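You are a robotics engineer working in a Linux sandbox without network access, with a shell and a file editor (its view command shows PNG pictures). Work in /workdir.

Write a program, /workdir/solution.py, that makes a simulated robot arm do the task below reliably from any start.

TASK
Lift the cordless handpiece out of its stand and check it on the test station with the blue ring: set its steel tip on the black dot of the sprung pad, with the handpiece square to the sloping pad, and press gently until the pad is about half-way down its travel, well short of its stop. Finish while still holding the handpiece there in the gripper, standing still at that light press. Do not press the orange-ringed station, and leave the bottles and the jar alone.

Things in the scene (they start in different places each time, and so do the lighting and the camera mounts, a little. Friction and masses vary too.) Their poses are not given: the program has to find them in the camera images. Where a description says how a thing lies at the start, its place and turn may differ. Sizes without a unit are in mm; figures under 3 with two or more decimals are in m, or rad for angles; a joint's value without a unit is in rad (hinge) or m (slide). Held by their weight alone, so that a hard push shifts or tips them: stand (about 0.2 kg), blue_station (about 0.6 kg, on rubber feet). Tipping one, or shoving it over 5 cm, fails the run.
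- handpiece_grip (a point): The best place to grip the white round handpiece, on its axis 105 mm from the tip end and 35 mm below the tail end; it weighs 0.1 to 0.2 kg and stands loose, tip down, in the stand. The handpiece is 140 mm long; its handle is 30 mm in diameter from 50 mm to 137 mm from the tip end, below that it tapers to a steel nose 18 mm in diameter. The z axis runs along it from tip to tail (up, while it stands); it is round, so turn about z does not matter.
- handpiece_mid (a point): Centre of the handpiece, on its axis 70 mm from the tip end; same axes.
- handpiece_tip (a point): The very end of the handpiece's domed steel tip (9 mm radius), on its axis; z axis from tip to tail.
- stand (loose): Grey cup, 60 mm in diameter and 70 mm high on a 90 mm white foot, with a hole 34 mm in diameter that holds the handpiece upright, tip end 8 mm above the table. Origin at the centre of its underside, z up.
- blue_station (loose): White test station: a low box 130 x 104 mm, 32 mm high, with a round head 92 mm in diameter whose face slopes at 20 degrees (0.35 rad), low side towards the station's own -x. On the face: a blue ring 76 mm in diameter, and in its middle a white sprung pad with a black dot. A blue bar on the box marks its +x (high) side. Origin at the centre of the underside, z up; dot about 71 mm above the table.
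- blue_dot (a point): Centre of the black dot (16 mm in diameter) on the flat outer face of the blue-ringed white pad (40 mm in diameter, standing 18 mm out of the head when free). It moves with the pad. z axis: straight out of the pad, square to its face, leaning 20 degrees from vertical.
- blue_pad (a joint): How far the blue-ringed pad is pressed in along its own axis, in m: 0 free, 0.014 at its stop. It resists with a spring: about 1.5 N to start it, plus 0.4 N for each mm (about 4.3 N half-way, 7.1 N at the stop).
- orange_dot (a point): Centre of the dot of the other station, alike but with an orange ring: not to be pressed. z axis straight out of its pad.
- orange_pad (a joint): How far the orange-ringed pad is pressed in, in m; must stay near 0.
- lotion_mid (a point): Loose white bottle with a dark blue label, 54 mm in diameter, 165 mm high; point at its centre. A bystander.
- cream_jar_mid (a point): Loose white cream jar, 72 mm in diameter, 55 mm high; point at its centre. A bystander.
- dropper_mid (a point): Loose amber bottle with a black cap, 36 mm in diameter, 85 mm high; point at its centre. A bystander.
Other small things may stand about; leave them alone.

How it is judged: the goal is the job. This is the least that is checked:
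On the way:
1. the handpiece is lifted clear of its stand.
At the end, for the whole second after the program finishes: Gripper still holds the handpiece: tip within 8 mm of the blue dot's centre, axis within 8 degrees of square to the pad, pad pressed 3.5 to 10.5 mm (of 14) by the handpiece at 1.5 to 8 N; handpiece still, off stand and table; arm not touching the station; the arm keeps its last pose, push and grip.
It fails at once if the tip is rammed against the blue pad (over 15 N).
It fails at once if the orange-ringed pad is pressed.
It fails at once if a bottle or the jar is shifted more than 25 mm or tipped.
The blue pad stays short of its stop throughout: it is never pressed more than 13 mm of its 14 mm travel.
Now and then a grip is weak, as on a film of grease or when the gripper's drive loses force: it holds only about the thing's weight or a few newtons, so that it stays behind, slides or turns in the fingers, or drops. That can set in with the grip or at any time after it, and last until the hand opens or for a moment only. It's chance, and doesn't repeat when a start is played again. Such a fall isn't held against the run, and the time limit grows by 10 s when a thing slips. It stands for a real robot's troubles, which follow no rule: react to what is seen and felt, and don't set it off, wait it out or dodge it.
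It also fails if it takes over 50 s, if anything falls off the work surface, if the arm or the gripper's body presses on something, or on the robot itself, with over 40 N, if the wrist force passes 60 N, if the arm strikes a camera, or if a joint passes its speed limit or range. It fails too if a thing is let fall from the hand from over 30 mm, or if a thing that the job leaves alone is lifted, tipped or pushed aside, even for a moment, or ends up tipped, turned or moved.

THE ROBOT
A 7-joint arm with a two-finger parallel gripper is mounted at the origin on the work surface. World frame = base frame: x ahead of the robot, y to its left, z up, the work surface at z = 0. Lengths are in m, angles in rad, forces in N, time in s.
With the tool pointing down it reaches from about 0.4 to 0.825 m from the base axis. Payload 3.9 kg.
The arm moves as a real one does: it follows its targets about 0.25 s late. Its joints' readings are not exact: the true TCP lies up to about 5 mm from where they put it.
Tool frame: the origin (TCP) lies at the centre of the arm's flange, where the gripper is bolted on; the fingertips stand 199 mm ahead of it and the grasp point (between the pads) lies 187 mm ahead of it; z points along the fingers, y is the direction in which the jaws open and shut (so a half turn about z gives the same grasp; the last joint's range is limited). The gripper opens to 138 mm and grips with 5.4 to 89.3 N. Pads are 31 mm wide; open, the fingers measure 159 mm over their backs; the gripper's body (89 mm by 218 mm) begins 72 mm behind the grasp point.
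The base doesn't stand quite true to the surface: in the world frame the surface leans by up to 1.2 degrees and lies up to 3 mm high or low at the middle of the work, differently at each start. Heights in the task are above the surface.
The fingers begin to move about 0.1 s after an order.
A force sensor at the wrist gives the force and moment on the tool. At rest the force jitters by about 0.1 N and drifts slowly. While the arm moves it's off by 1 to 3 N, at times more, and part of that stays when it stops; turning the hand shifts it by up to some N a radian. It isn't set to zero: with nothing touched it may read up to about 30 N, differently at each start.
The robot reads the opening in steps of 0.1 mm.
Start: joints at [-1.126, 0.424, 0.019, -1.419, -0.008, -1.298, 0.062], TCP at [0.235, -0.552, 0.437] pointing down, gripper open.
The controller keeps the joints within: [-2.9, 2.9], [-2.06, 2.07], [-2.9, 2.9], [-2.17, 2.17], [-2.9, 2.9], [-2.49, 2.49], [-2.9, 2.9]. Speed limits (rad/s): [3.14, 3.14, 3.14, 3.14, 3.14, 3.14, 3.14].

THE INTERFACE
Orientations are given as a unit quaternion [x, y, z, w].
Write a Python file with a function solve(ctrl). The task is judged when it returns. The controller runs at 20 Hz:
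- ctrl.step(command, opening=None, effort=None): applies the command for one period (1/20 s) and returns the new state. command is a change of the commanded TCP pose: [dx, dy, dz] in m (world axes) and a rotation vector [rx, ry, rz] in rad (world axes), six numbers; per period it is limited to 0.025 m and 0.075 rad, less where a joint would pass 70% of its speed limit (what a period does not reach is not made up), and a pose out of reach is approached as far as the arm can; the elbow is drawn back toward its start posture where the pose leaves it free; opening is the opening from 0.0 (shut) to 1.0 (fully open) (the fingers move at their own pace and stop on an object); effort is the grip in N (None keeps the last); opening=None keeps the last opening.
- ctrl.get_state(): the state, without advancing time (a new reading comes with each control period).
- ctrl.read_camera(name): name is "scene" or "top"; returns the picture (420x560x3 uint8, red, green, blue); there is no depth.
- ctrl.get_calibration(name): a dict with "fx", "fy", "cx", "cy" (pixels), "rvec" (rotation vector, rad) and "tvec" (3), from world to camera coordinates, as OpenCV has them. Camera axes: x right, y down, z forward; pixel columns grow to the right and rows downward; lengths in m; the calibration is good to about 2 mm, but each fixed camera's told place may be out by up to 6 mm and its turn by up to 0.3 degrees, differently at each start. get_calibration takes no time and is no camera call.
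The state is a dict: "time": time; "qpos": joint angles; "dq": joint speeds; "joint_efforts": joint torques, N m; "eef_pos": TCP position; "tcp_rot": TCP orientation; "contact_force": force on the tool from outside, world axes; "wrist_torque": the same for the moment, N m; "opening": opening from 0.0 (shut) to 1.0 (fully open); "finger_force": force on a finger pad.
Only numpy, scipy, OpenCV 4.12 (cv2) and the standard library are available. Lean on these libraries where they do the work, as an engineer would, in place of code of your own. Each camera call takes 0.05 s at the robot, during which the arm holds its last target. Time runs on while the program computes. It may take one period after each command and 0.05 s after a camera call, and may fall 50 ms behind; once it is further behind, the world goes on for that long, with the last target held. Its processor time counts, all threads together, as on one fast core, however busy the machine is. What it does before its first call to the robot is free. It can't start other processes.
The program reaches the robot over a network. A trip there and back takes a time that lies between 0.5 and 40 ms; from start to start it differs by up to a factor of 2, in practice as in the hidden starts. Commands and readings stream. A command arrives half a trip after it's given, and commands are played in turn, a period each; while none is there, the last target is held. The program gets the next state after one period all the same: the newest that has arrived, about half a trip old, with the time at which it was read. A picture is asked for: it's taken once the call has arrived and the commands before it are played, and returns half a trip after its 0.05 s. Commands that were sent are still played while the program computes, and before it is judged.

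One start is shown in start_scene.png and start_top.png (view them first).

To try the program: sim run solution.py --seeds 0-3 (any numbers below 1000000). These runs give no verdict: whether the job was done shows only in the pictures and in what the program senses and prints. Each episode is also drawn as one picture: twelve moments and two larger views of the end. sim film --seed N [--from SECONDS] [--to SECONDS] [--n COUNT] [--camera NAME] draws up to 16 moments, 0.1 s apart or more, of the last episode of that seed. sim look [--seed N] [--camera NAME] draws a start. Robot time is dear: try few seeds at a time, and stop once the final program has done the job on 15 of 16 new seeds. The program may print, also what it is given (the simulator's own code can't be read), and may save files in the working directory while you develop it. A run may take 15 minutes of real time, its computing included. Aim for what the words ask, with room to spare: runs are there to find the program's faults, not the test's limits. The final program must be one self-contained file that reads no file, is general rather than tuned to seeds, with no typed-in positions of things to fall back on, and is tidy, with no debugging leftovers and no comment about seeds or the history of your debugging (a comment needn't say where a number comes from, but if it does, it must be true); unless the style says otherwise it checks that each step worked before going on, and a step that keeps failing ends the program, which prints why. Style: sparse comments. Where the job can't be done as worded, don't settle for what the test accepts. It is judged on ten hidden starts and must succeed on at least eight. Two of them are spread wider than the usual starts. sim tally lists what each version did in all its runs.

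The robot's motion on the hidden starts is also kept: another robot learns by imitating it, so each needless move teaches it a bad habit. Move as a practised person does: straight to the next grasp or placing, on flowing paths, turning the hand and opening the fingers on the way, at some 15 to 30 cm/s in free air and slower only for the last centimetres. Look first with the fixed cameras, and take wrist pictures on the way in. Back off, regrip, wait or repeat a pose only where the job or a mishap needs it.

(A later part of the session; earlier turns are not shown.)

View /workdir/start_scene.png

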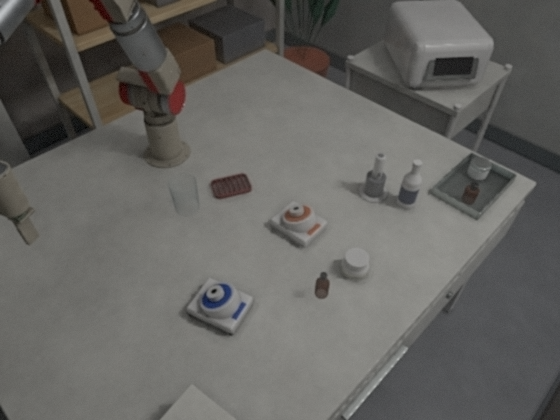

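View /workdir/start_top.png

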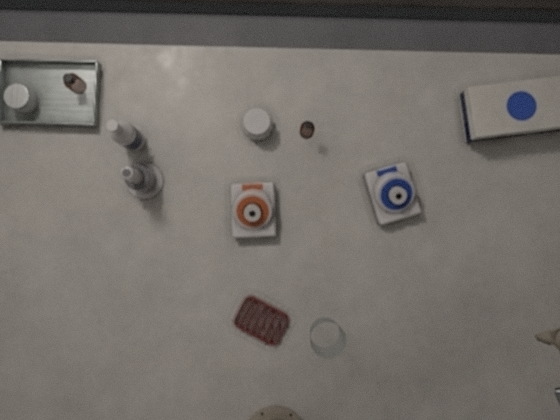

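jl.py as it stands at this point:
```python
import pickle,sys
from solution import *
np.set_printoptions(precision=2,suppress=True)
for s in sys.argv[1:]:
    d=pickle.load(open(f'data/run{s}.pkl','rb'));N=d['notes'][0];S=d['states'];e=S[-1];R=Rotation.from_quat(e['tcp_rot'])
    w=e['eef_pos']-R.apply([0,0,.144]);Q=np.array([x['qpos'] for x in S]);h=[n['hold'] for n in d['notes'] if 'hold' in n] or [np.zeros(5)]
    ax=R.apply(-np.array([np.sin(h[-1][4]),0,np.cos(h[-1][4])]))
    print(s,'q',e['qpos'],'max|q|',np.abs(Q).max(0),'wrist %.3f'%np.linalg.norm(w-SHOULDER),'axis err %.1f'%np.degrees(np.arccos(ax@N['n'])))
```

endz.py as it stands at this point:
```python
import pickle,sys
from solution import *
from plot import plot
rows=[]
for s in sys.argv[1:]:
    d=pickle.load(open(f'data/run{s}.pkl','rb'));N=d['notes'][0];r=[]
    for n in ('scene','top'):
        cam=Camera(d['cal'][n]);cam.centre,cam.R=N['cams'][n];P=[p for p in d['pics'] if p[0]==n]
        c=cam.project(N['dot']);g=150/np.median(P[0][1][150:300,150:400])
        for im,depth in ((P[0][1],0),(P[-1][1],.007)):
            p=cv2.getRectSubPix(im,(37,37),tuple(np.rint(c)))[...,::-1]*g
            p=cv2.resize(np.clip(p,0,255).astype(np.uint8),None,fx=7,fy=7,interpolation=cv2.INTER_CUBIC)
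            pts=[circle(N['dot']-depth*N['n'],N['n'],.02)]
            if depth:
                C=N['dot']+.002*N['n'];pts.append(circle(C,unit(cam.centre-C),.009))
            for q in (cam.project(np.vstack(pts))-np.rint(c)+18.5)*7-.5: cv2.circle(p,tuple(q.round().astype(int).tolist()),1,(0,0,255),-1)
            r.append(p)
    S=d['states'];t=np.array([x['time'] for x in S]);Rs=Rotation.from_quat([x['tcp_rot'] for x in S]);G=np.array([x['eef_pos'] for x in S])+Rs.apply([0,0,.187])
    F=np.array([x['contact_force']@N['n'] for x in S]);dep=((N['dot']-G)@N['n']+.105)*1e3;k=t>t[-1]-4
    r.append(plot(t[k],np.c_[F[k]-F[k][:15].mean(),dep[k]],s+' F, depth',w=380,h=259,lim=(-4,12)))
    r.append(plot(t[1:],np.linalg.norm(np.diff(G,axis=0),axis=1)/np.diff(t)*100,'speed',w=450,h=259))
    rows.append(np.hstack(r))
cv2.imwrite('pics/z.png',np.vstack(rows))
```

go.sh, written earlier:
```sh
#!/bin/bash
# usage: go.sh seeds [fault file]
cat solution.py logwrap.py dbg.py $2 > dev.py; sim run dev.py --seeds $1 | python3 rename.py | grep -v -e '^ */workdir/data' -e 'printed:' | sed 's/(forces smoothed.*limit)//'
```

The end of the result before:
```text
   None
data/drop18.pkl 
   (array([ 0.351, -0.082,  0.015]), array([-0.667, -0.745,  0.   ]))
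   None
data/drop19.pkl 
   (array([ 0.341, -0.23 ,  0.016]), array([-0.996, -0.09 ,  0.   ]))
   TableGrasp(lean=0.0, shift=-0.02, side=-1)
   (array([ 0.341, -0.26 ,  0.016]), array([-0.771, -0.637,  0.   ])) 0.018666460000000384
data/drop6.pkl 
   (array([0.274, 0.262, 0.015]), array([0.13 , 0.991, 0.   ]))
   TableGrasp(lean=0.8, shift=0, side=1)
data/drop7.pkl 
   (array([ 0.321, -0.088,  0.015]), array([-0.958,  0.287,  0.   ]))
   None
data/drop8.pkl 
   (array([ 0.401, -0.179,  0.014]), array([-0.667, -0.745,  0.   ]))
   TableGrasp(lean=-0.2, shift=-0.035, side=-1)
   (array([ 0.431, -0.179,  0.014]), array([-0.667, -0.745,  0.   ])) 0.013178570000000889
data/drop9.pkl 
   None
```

```bash
cd /workdir && ./go.sh 32 f4.py; python3 jl.py 32 2>&1 | tail; python3 endz.py 32
```

```text
seed 32: ran (43.66 s, 1.56 s of it while the program computed)
  peaks : {'wrist_N': 5.0, 'joint_speed': 0.56}
    tail [523.4 236.9 147.6] dot [ 632.9 -167.    71.3] yaw 10
       slant 0 yaw 0
       fault (1.25, 6, 0.034, False)
       t 5.4 grip gap 29.2 ff 44.9
    7.1 s: the handpiece slipped out of the fingers
       relay [341.7 336.5  15. ] [-9.5 -3.2  0. ] (TableGrasp(lean=0.0, shift=-0.02, side=-1), TableGrasp(lean=0.8, shift=0.0, side=-1)) -> [341.7 336.5  15. ] [-8.4  5.4  0. ]
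       feel_way True
       t 21.8 at table [360.9 343.3  18.6] [360.6 343.   18. ] [ 0.8  0.5 -0.  -2.   0.  -0.7  0.5]
       t 22.2 grip gap 29.5 ff 44.7
       feel_way True
       t 27.8 at table [358.5 325.7  18.4] [358.5 325.7  18. ] [ 0.9  0.5 -0.1 -2.   0.1 -0.6  1.3]
       feel_way True
       t 31.1 grip gap 29.1 ff 44.8
       sighting misfit 0.30 sigma*10 [4.3 5.5 4.7]    hold [-7.3  1.7  9.5 25.1 43.5] 1 True
       sighting misfit 0.22 sigma*10 [3.5 4.4 3.5]    hold [-6.4  1.7  9.4  1.2 43.7] 1 False
       sighting misfit 0.18 sigma*10 [3.3 4.3 3.4]    hold [-6.6  1.8  9.4  1.2 43.7] 2 True
       sighting misfit 0.32 sigma*10 [3.6 5.1 4. ]    hold [-6.4  1.9  9.4  1.3 43.5] 3 True
       t 40.0 touch -3.4    hold [-6.3 -1.2 11.4  2.8 43.3] 4 True
    Holding the pad down with 3.9 N
    end time 41.16
seed 32 drawn, picture: /workdir/pics/film_113_32.png
1 run
32 q [ 0.04  0.72 -0.11 -1.27 -0.32 -1.43 -0.55] max|q| [1.87 0.93 0.75 2.1  0.5  1.52 2.21] wrist 0.737 axis err 0.3
```

View /workdir/pics/z.png

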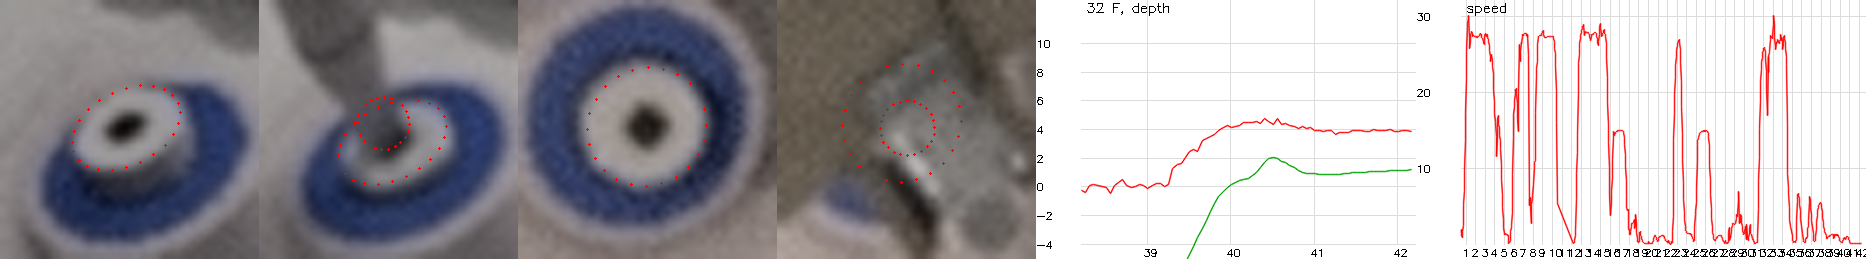

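```bash
cd /workdir && md5sum solution.py && sim run solution.py --seeds 200-203
```

```text
573e2235efdd78ff37b4ab6bc6b8d8a4  solution.py
seed 200: ran (13.71 s, 0.22 s of it while the program computed)
  peaks (forces smoothed over 0.04 s; joint_speed as a share of its limit): {'wrist_N': 3.21, 'joint_speed': 0.24}
  printed:
    Holding the pad down with 4.0 N
seed 201: ran (11.97 s, 0.28 s of it while the program computed)
  peaks (forces smoothed over 0.04 s; joint_speed as a share of its limit): {'wrist_N': 4.62, 'joint_speed': 0.23}
  printed:
    Holding the pad down with 4.1 N
seed 202: ran (12.66 s, 0.28 s of it while the program computed)
  peaks (forces smoothed over 0.04 s; joint_speed as a share of its limit): {'wrist_N': 5.67, 'joint_speed': 0.36}
  printed:
    Holding the pad down with 4.2 N
seed 203: ran (10.97 s, 0.27 s of it while the program computed)
  peaks (forces smoothed over 0.04 s; joint_speed as a share of its limit): {'wrist_N': 4.65, 'joint_speed': 0.27}
  printed:
    Holding the pad down with 4.1 N
seed 200 drawn, picture: /workdir/pics/film_117_200.png
seed 201 drawn, picture: /workdir/pics/film_117_201.png
seed 202 drawn, picture: /workdir/pics/film_117_202.png
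seed 203 drawn, picture: /workdir/pics/film_117_203.png
4 run
```

```bash
cd /workdir && cat > ends.py <<'E'
import sys,glob,cv2,numpy as np
rows=[]
for s in sys.argv[1:]:
    f=sorted(glob.glob(f'pics/film_*_{s}.png'),key=lambda f:int(f.split('_')[1]))[-1]
    im=cv2.imread(f);end=im[675:,600:].astype(np.float32)
    rgb=end/np.median(end[150:350,150:450],axis=(0,1))
    b=np.clip((rgb[...,0]-rgb[...,1:].mean(2))/(rgb.mean(2)+.3),0,.4)
    b[:110]=0;b[385:]=0;b[:,:120]=0;b[:,500:]=0
    y,x=np.unravel_index(np.argmax(cv2.GaussianBlur(b,(0,0),12)),b.shape)
    c=cv2.getRectSubPix(end,(100,120),(float(x),float(y-25)))
    c=np.clip(c*170/np.percentile(c,85),0,255).astype(np.uint8)
    c=cv2.resize(c,None,fx=4,fy=4,interpolation=cv2.INTER_CUBIC)
    cv2.putText(c,s,(4,16),0,.6,(0,255,255),2)
    top=cv2.resize(im[675:,:600],(400,300),interpolation=cv2.INTER_AREA)
    sc=cv2.resize(im[675:,600:],(400,300),interpolation=cv2.INTER_AREA)
    st=cv2.resize(im[:225,:300],(400,300),interpolation=cv2.INTER_CUBIC)
    rows.append(np.vstack([c,st,sc]))
cv2.imwrite('pics/z.png',np.hstack(rows))
E
python3 ends.py 200 201 202 203
```

View /workdir/pics/z.png

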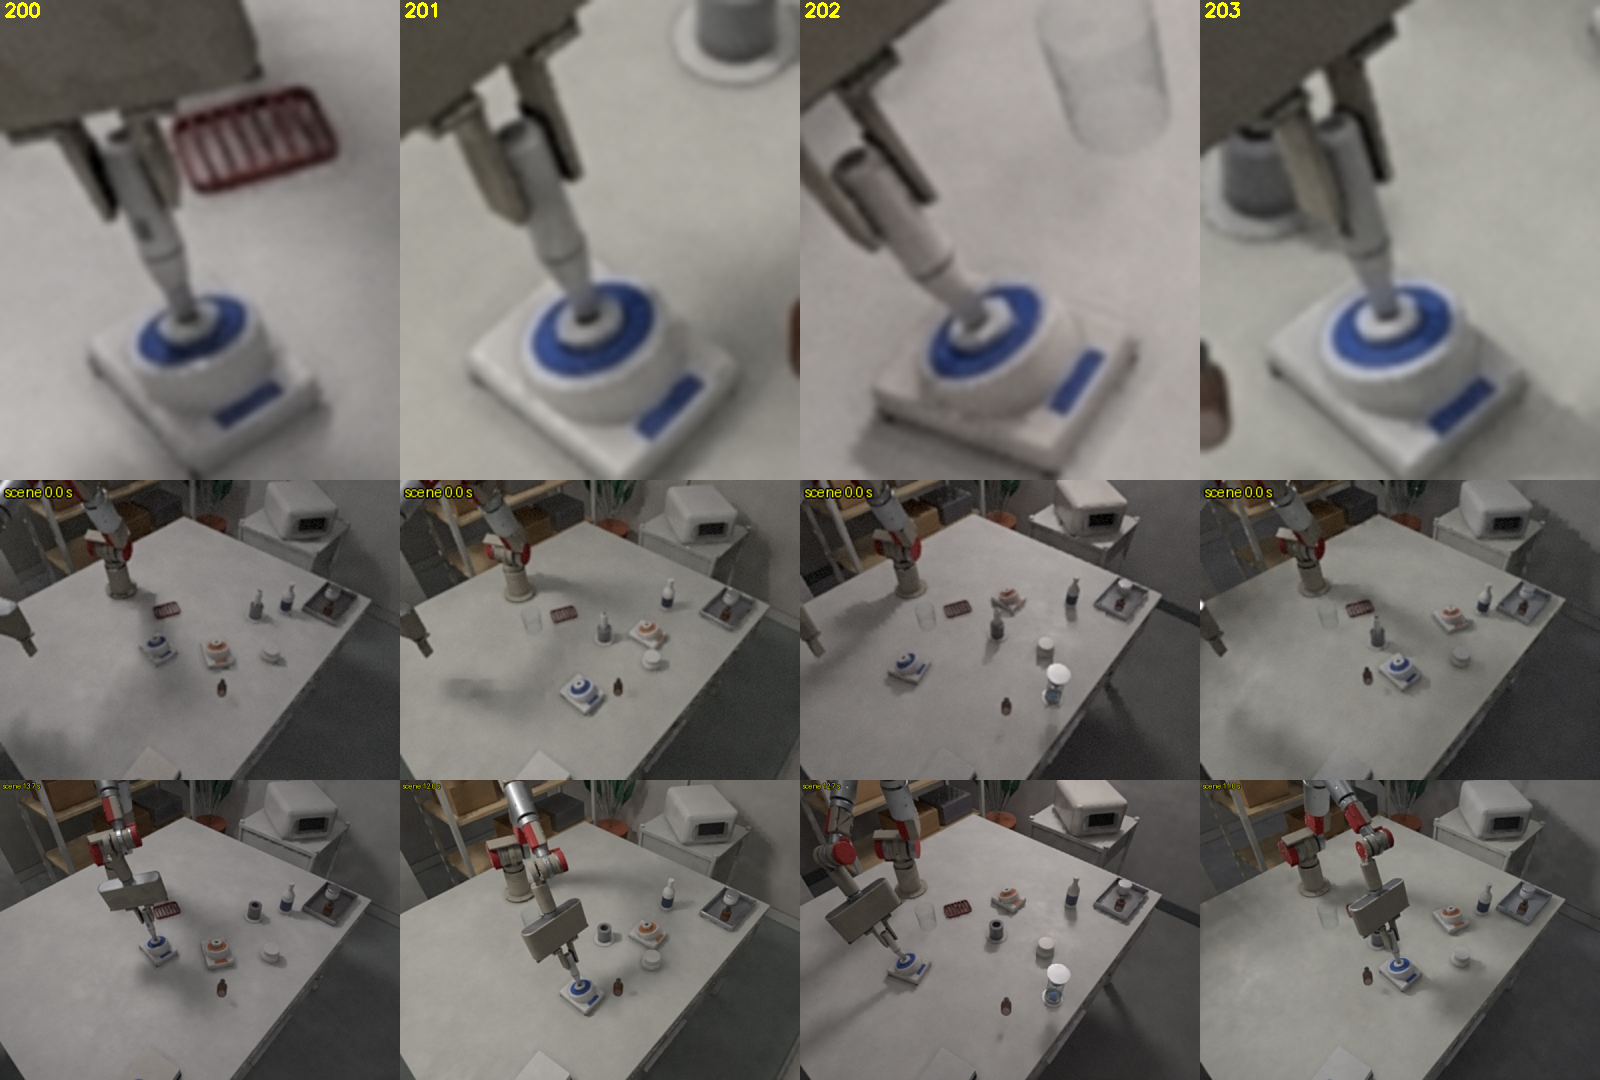

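```bash
cd /workdir && sim run solution.py --seeds 204-207 | grep -v -e drawn -e printed: | sed 's/(forces smoothed.*limit)//'; python3 ends.py 204 205 206 207
```

View /workdir/pics/z.png

```text
seed 204: ran (11.8 s, 0.25 s of it while the program computed)
  peaks : {'wrist_N': 4.54, 'joint_speed': 0.3}
    Holding the pad down with 4.6 N
seed 205: ran (12.31 s, 0.27 s of it while the program computed)
  peaks : {'wrist_N': 4.85, 'joint_speed': 0.24}
    Holding the pad down with 3.8 N
seed 206: ran (11.42 s, 0.28 s of it while the program computed)
  peaks : {'wrist_N': 4.68, 'joint_speed': 0.18}
    Holding the pad down with 4.0 N
seed 207: ran (11.65 s, 0.26 s of it while the program computed)
  peaks : {'wrist_N': 3.44, 'joint_speed': 0.35}
    Holding the pad down with 4.1 N
4 run
```

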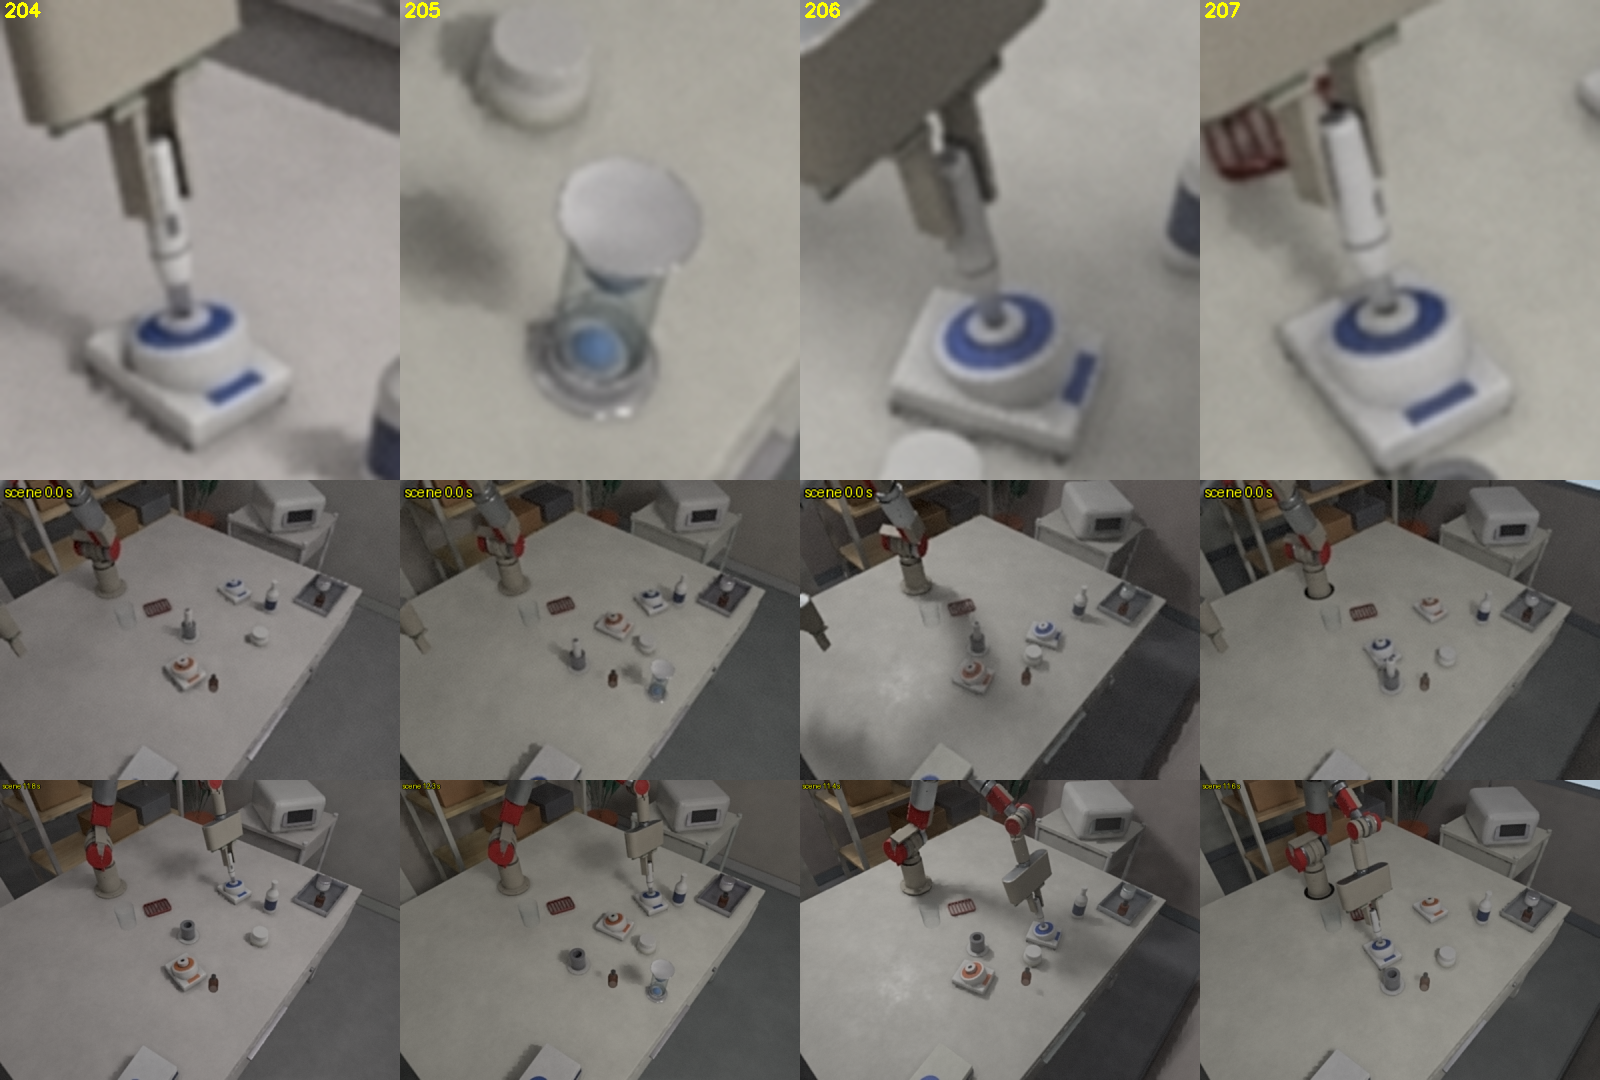

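```bash
cd /workdir && sed -i 's/b\[:110\]=0;/b[:110]=0;b[260:,340:]=0;/' ends.py; sim run solution.py --seeds 208-211 | grep -v -e drawn -e printed: | sed 's/(forces smoothed.*limit)//'; python3 ends.py 205 208 209 210 211
```

View /workdir/pics/z.png

```text
seed 208: ran (12.12 s, 0.27 s of it while the program computed)
  peaks : {'wrist_N': 4.7, 'joint_speed': 0.27}
    Holding the pad down with 4.2 N
seed 209: ran (10.82 s, 0.22 s of it while the program computed)
  peaks : {'wrist_N': 4.76, 'joint_speed': 0.17}
    Holding the pad down with 4.3 N
seed 210: ran (18.64 s, 0.25 s of it while the program computed)
  peaks : {'wrist_N': 4.93, 'joint_speed': 0.33}
    4.9 s: the grip has gone weak
    7.6 s: the grip has gone weak
    Holding the pad down with 4.5 N
seed 211: ran (13.77 s, 0.28 s of it while the program computed)
  peaks : {'wrist_N': 3.91, 'joint_speed': 0.25}
    Holding the pad down with 4.0 N
4 run
```

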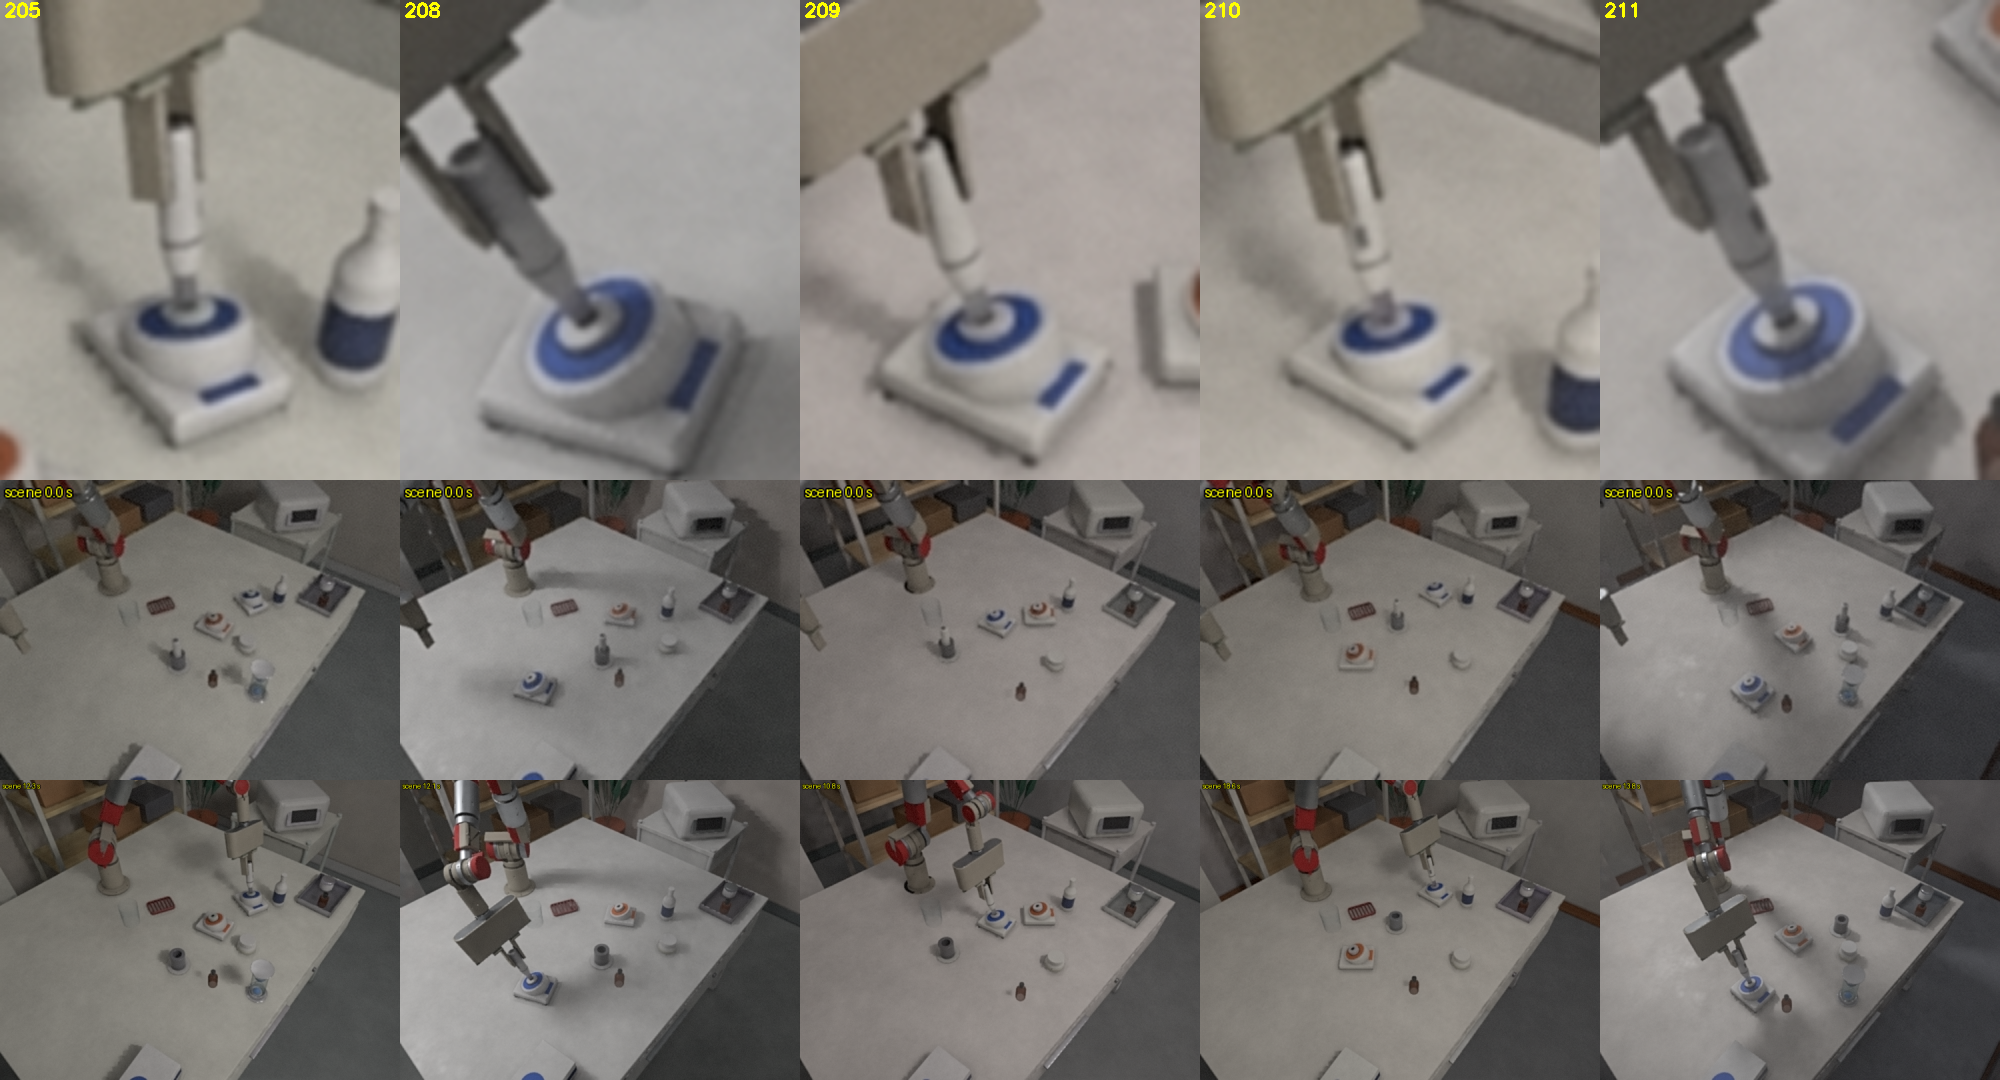

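```bash
cd /workdir && sim film --seed 210 --from 4.2 --to 11.7 --n 16 --camera scene
```

```bash
cd /workdir && sim run solution.py --seeds 212-215 | grep -v -e drawn -e printed: | sed 's/(forces smoothed.*limit)//'; python3 ends.py 212 213 214 215
```

View /workdir/pics/z.png

```text
picture: /workdir/pics/part_1_210.png
```

```text
seed 212: ran (11.98 s, 0.24 s of it while the program computed)
  peaks : {'wrist_N': 4.88, 'joint_speed': 0.38}
    Holding the pad down with 4.5 N
seed 213: ran (11.88 s, 0.24 s of it while the program computed)
  peaks : {'wrist_N': 4.15, 'joint_speed': 0.32}
    Holding the pad down with 4.1 N
seed 214: ran (11.87 s, 0.22 s of it while the program computed)
  peaks : {'wrist_N': 5.21, 'joint_speed': 0.3}
    Holding the pad down with 4.1 N
seed 215: ran (17.69 s, 0.25 s of it while the program computed)
  peaks : {'wrist_N': 5.52, 'joint_speed': 0.33}
    5.4 s: the grip has gone weak
    8.2 s: the grip has gone weak
    Holding the pad down with 4.2 N
4 run
```

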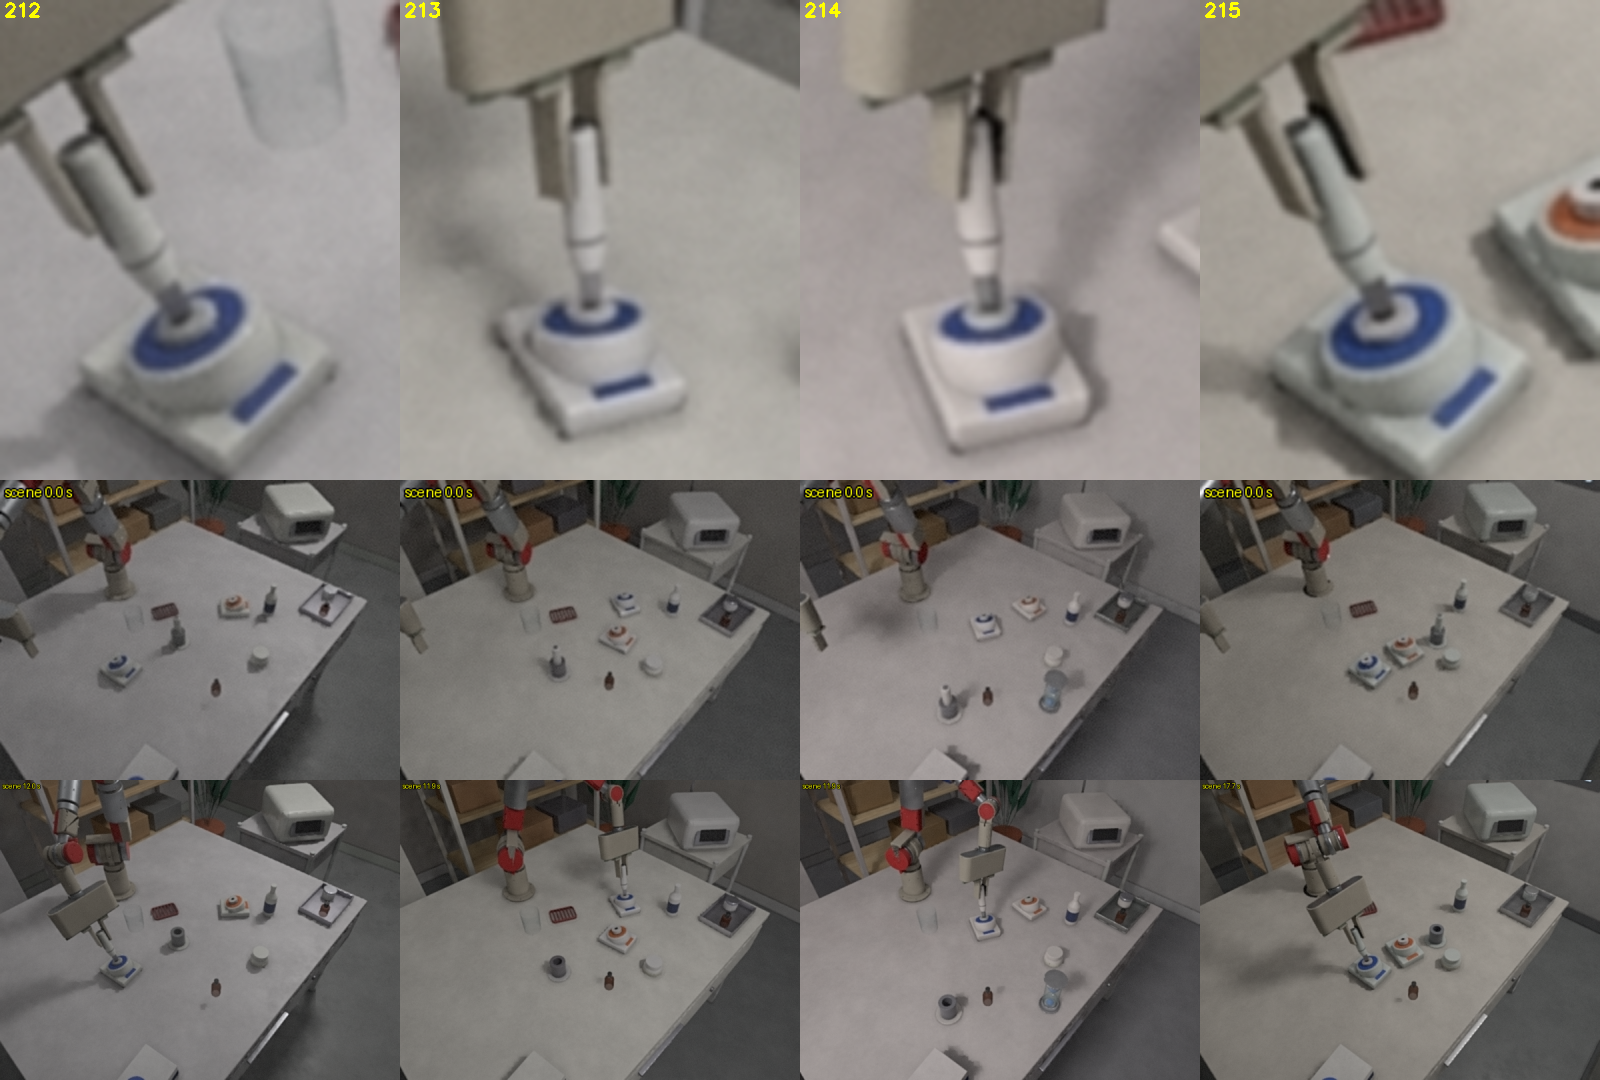

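View /workdir/pics/part_1_210.png

```bash
cd /workdir && ls data | tr '\n' ' '; python3 - <<'E'
import pickle,numpy as np,glob
for f in sorted(glob.glob('data/run*.pkl')):
    d=pickle.load(open(f,'rb'));S,C=d['states'],d['cmds']
    ef=[c[2] for c in C]
    if 8.0 in ef or 85.0 in ef:
        print('==',f)
        if f.endswith(('run12.pkl','run1.pkl','run9.pkl')):
            i0=next(i for i,c in enumerate(C) if c[1]==0)
            for s,c in list(zip(S,C))[i0:i0+80]:
                print('%.2f gap %.1f ff %.1f z %.1f cmd %s %s'%(s['time'],s['opening']*138,s['finger_force'],s['eef_pos'][2]*1e3,None if c[1] is None else round(c[1]*138),c[2]))
E
```

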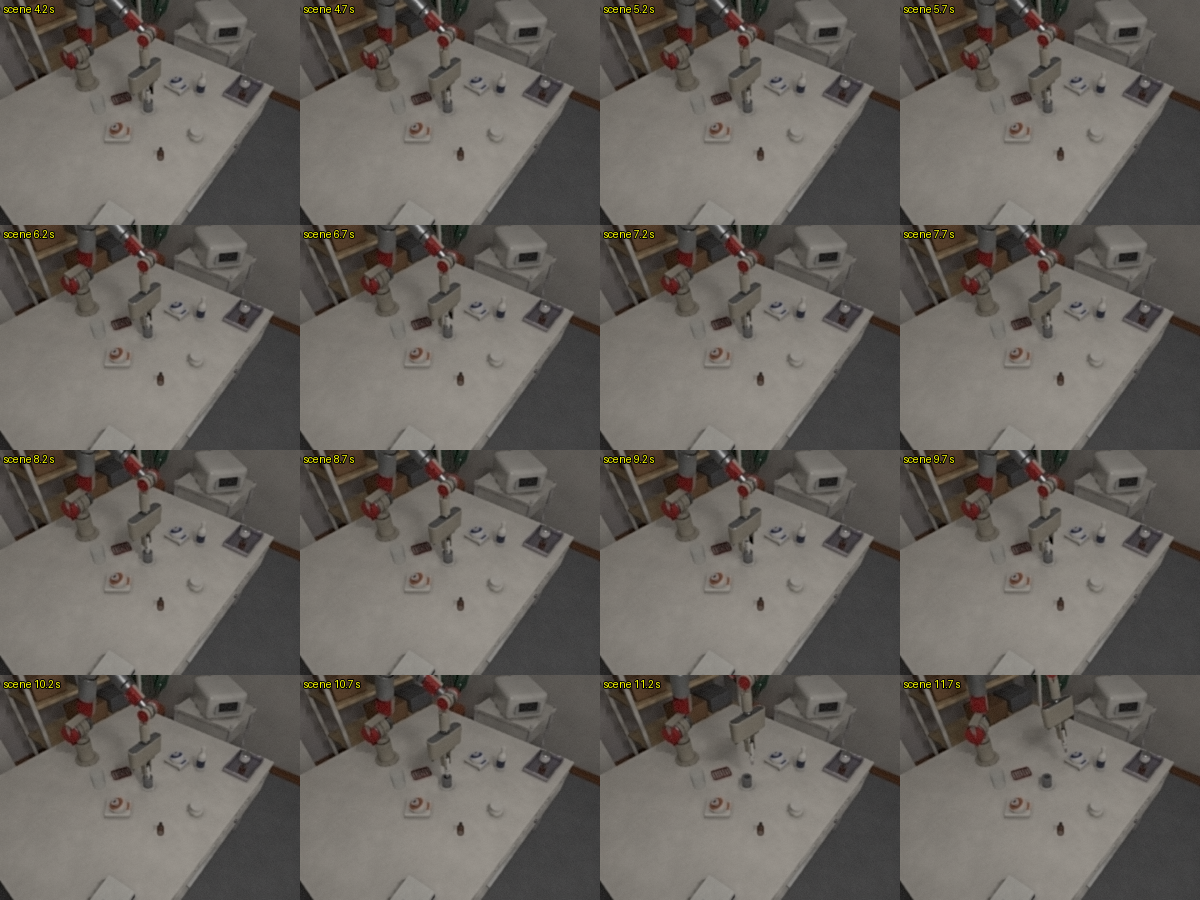

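```text
drop10.pkl drop11.pkl drop16.pkl drop17.pkl drop18.pkl drop19.pkl drop6.pkl drop7.pkl drop8.pkl drop9.pkl run0.pkl run1.pkl run10.pkl run103.pkl run11.pkl run118.pkl run119.pkl run12.pkl run13.pkl run14.pkl run140.pkl run142.pkl run15.pkl run16.pkl run17.pkl run18.pkl run19.pkl run2.pkl run20.pkl run21.pkl run22.pkl run23.pkl run24.pkl run25.pkl run26.pkl run27.pkl run28.pkl run29.pkl run3.pkl run30.pkl run31.pkl run32.pkl run4.pkl run5.pkl run6.pkl run7.pkl run8.pkl run9.pkl s0.pkl s1.pkl s10.pkl s100.pkl s101.pkl s102.pkl s103.pkl s104.pkl s105.pkl s106.pkl s107.pkl s108.pkl s109.pkl s11.pkl s110.pkl s111.pkl s112.pkl s113.pkl s114.pkl s115.pkl s116.pkl s117.pkl s118.pkl s119.pkl s12.pkl s120.pkl s121.pkl s122.pkl s123.pkl s124.pkl s125.pkl s126.pkl s127.pkl s128.pkl s129.pkl s13.pkl s130.pkl s131.pkl s132.pkl s133.pkl s134.pkl s135.pkl s136.pkl s137.pkl s138.pkl s139.pkl s14.pkl s140.pkl s141.pkl s142.pkl s143.pkl s144.pkl s145.pkl s146.pkl s147.pkl s15.pkl s2.pkl s3.pkl s4.pkl s5.pkl s6.pkl s7.pkl s8.pkl s9.pkl == data/run12.pkl
4.08 gap 74.1 ff 0.0 z 300.2 cmd 0 45.0
4.13 gap 74.1 ff 0.0 z 300.0 cmd 0 45.0
4.18 gap 72.9 ff 0.0 z 299.9 cmd 0 45.0
4.23 gap 64.8 ff 0.0 z 299.7 cmd 0 45.0
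4.28 gap 53.0 ff 0.0 z 299.6 cmd 0 45.0
4.33 gap 40.0 ff 0.0 z 299.9 cmd 0 45.0
4.38 gap 29.3 ff 44.8 z 300.4 cmd 0 45.0
4.43 gap 29.3 ff 44.7 z 300.5 cmd 0 45.0
4.48 gap 29.3 ff 44.7 z 300.5 cmd 0 45.0
4.53 gap 29.3 ff 44.7 z 300.6 cmd 0 45.0
4.58 gap 29.3 ff 31.5 z 300.8 cmd 0 45.0
4.63 gap 29.5 ff 26.7 z 301.1 cmd 0 45.0
4.68 gap 29.5 ff 26.2 z 301.4 cmd 0 45.0
4.73 gap 29.5 ff 26.2 z 301.9 cmd 0 45.0
4.78 gap 29.5 ff 26.2 z 302.7 cmd 0 45.0
4.83 gap 29.5 ff 26.2 z 304.1 cmd 0 45.0
4.88 gap 29.5 ff 26.2 z 305.9 cmd 0 45.0
4.93 gap 29.5 ff 26.2 z 309.4 cmd 0 45.0
4.98 gap 29.5 ff 26.2 z 316.0 cmd 0 45.0
5.03 gap 29.5 ff 26.2 z 325.0 cmd 31 45.0
5.08 gap 29.5 ff 26.2 z 334.9 cmd 31 45.0
5.13 gap 29.9 ff 0.0 z 344.7 cmd 0 45.0
5.18 gap 30.6 ff 0.0 z 355.0 cmd 0 85.0
5.23 gap 29.9 ff 0.0 z 365.5 cmd 0 85.0
5.28 gap 21.7 ff 0.0 z 375.7 cmd 0 85.0
5.33 gap 10.1 ff 0.0 z 385.4 cmd 0 85.0
5.38 gap 3.6 ff 0.0 z 394.4 cmd 74 45.0
5.43 gap 1.2 ff 0.0 z 403.1 cmd 74 45.0
5.48 gap 1.7 ff 0.0 z 412.4 cmd 74 45.0
5.53 gap 9.8 ff 0.0 z 419.7 cmd 74 45.0
5.58 gap 21.6 ff 0.0 z 424.0 cmd 74 45.0
5.63 gap 34.6 ff 0.0 z 426.7 cmd 74 45.0
5.77 gap 67.8 ff 0.0 z 429.2 cmd 74 45.0
5.82 gap 71.8 ff 0.0 z 428.8 cmd 74 45.0
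5.87 gap 73.2 ff 0.0 z 428.3 cmd 74 45.0
5.92 gap 73.8 ff 0.0 z 428.0 cmd 74 45.0
5.97 gap 73.9 ff 0.0 z 427.8 cmd 74 45.0
6.02 gap 73.9 ff 0.0 z 427.6 cmd 74 45.0
6.07 gap 74.1 ff 0.0 z 427.8 cmd 74 45.0
6.12 gap 74.1 ff 0.0 z 427.4 cmd 74 45.0
6.17 gap 74.1 ff 0.0 z 425.7 cmd 74 45.0
6.22 gap 74.1 ff 0.0 z 423.1 cmd 74 45.0
6.27 gap 74.1 ff 0.0 z 420.2 cmd 74 45.0
6.32 gap 74.1 ff 0.0 z 417.0 cmd 74 45.0
6.37 gap 74.1 ff 0.0 z 413.3 cmd 74 45.0
6.42 gap 74.1 ff 0.0 z 409.4 cmd 74 45.0
6.47 gap 74.1 ff 0.0 z 405.4 cmd 74 45.0
6.52 gap 74.1 ff 0.0 z 401.1 cmd 74 45.0
6.57 gap 74.1 ff 0.0 z 396.1 cmd 74 45.0
6.62 gap 74.1 ff 0.0 z 390.6 cmd 74 45.0
6.67 gap 74.1 ff 0.0 z 385.1 cmd 74 45.0
6.72 gap 74.1 ff 0.0 z 380.3 cmd 74 45.0
6.77 gap 74.1 ff 0.0 z 375.0 cmd 74 45.0
6.82 gap 74.1 ff 0.0 z 368.1 cmd 74 45.0
6.87 gap 74.1 ff 0.0 z 360.0 cmd 74 45.0
6.92 gap 74.1 ff 0.0 z 352.2 cmd 74 45.0
6.97 gap 74.1 ff 0.0 z 344.7 cmd 74 45.0
7.02 gap 74.1 ff 0.0 z 337.5 cmd 74 45.0
7.07 gap 74.1 ff 0.0 z 330.6 cmd 74 45.0
7.12 gap 74.1 ff 0.0 z 324.1 cmd 74 45.0
7.17 gap 74.1 ff 0.0 z 318.5 cmd 74 45.0
7.22 gap 74.1 ff 0.0 z 313.9 cmd 74 45.0
7.27 gap 74.1 ff 0.0 z 310.3 cmd 74 45.0
7.32 gap 74.1 ff 0.0 z 307.6 cmd 74 45.0
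7.37 gap 74.1 ff 0.0 z 305.8 cmd 74 45.0
7.42 gap 74.1 ff 0.0 z 304.5 cmd 74 45.0
7.47 gap 74.1 ff 0.0 z 303.7 cmd 74 45.0
7.52 gap 74.1 ff 0.0 z 303.1 cmd 0 45.0
7.57 gap 74.1 ff 0.0 z 302.7 cmd 0 45.0
7.62 gap 72.9 ff 0.0 z 302.4 cmd 0 45.0
7.67 gap 64.8 ff 0.0 z 302.2 cmd 0 45.0
7.72 gap 53.0 ff 0.0 z 302.1 cmd 0 45.0
7.77 gap 40.0 ff 0.0 z 302.0 cmd 0 45.0
7.82 gap 29.3 ff 44.7 z 302.0 cmd 0 45.0
7.87 gap 29.3 ff 44.6 z 302.1 cmd 0 45.0
7.92 gap 29.3 ff 44.6 z 302.1 cmd 0 45.0
7.97 gap 29.3 ff 44.6 z 302.1 cmd 0 45.0
8.02 gap 29.6 ff 15.0 z 302.0 cmd 0 45.0
8.07 gap 29.8 ff 8.0 z 302.0 cmd 0 8.0
8.12 gap 29.8 ff 8.0 z 302.0 cmd 0 8.0
== data/run13.pkl
== data/run14.pkl
== data/run15.pkl
== data/run16.pkl
== data/run17.pkl
== data/run18.pkl
== data/run19.pkl
== data/run29.pkl
== data/run30.pkl
== data/run31.pkl
== data/run32.pkl
== data/run6.pkl
== data/run8.pkl
```

```bash
cd /workdir && python3 - <<'E'
import pickle,numpy as np,glob
for f in sorted(glob.glob('data/run*.pkl'))+sorted(glob.glob('data/drop*.pkl')):
    d=pickle.load(open(f,'rb'));S,C=d['states'],d['cmds']
    out=[];last=None
    for s,c in zip(S,C):
        g=s['opening']*138
        k=(round(s['finger_force']/4)*4,c[2]) if 27<g<31 and c[1]==0 else ('open' if g>40 else None)
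        if k and k!=last: out.append('%.2f:%s'%(s['time'],k if k=='open' else '%d/%d'%(s['finger_force'],k[1])));last=k
    if len(out)>2: print(f[5:-4],' '.join(out[1:]))
E
```

```text
run1 4.80:46/45 4.85:44/45 5.90:25/45 5.95:12/45 6.00:44/45
run10 3.53:45/45 5.93:open
run11 4.83:44/45 6.88:open
run12 4.38:44/45 4.58:31/45 4.63:26/45 5.13:0/45 5.18:0/85 5.77:open 7.82:44/45 8.02:15/45 8.07:7/8 8.82:open 9.67:45/45
run13 3.87:44/45 4.92:0/45 5.37:open 11.34:44/45
run14 4.75:45/45 5.80:0/45 6.25:open 13.97:45/45
run15 5.01:44/45 6.06:0/45 6.51:open 14.89:44/45
run16 3.78:45/45 6.37:open
run17 5.45:44/45 8.78:open
run18 5.30:44/45 7.95:open
run19 4.49:44/45 7.27:open 16.74:41/45 22.29:open 25.59:1/45 25.64:43/45
run2 5.04:47/45 5.09:44/45
run20 5.35:44/45 6.80:12/45 6.85:35/45 6.90:44/45 7.05:41/45
run21 4.05:41/45 4.10:44/45 5.50:15/45 5.55:0/45 5.60:44/45
run23 5.02:46/45 5.07:44/45 6.47:16/45 6.52:4/45 6.57:44/45
run24 6.05:46/45 6.10:44/45
run25 4.58:39/45 4.63:44/45
run26 6.09:37/45 6.14:44/45
run28 4.81:46/45 4.86:44/45
run29 5.49:46/45 5.54:44/45 17.70:7/8 19.15:open 20.00:44/45
run30 3.47:45/45 17.93:7/8 19.38:open 20.23:45/45
run31 4.19:46/45 4.24:44/45 6.43:open
run32 5.32:43/45 7.47:open 22.12:44/45 28.07:open 31.02:44/45
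run4 5.13:46/45 5.18:44/45
run5 3.49:47/45 3.54:44/45
run6 4.16:44/45 6.80:open
run7 3.65:47/45 3.70:44/45 5.95:open
run8 5.54:47/45 5.59:44/45 7.99:open 18.57:44/45 24.17:open 27.22:45/45
run9 3.55:44/45 3.75:12/45 3.80:8/45
drop10 3.53:45/45 5.93:open
drop11 4.83:44/45 6.88:open
drop16 3.78:45/45 6.37:open
drop17 5.45:44/45 8.78:open
drop18 5.30:44/45 7.95:open
drop19 4.49:44/45 7.27:open 16.74:41/45 22.29:open 25.59:1/45 25.64:43/45
drop6 4.14:44/45 6.54:open
drop7 3.65:47/45 3.70:44/45 5.95:open
drop8 5.48:47/45 5.53:44/45 8.23:open
drop9 3.55:44/45 3.75:12/45 3.80:8/45
```

```bash
cd /workdir && md5sum solution.py; sim tally | tail -30; grep -n -i -E 'seed|debug|open\(|pickle|TODO' solution.py; awk 'length>120' solution.py; grep -n 'print(' solution.py; python3 -m pyflakes solution.py 2>&1 | head
```

```text
573e2235efdd78ff37b4ab6bc6b8d8a4  solution.py
versions 1-5: 32 runs
version 6, dev.py: 4 runs, on seeds 12-15; peak wrist force 7 N, highest fall 12 mm, largest shift of a thing to be left alone 0 mm
version 7, dev.py: 4 runs, on seeds 16-19; peak wrist force 5 N, highest fall 106 mm, largest shift of a thing to be left alone 1 mm
version 8, dev.py: 4 runs, on seeds 20-23; peak wrist force 6 N, highest fall 0 mm, largest shift of a thing to be left alone 0 mm
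version 9, dev.py: 4 runs, on seeds 24-27; peak wrist force 4 N, highest fall 0 mm, largest shift of a thing to be left alone 0 mm
version 10, dev.py: 2 runs, on seeds 28-29; peak wrist force 5 N, highest fall 86 mm, largest shift of a thing to be left alone 0 mm
version 11, dev.py: 3 runs, on seeds 24-26; peak wrist force 4 N, highest fall 0 mm, largest shift of a thing to be left alone 0 mm
version 12, dev.py: 2 runs, on seeds 29-30; peak wrist force 5 N, highest fall 0 mm, largest shift of a thing to be left alone 0 mm
version 13, capture.py: 48 runs, on seeds 100-147; peak wrist force 3 N, highest fall 0 mm, largest shift of a thing to be left alone 0 mm
version 14, dev.py: 5 runs, on seeds 103,118-119,140,142; peak wrist force 5 N, highest fall 0 mm, largest shift of a thing to be left alone 0 mm
version 15, dev.py: 4 runs, on seeds 6,8,31-32; peak wrist force 6 N, highest fall 104 mm, largest shift of a thing to be left alone 1 mm
version 16, dev.py: 1 runs, on seeds 32; peak wrist force 5 N, highest fall 103 mm, largest shift of a thing to be left alone 0 mm
version 17, solution.py as it stands: 16 runs, on seeds 200-215; peak wrist force 6 N, highest fall 1 mm, largest shift of a thing to be left alone 0 mm
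706:                print(f"{self.arm.state['time']:.1f} s: {mishap}")
907:                print(f"Holding the pad down with {force:.1f} N")
1043:        print(f"Stopped: {failure}")
```

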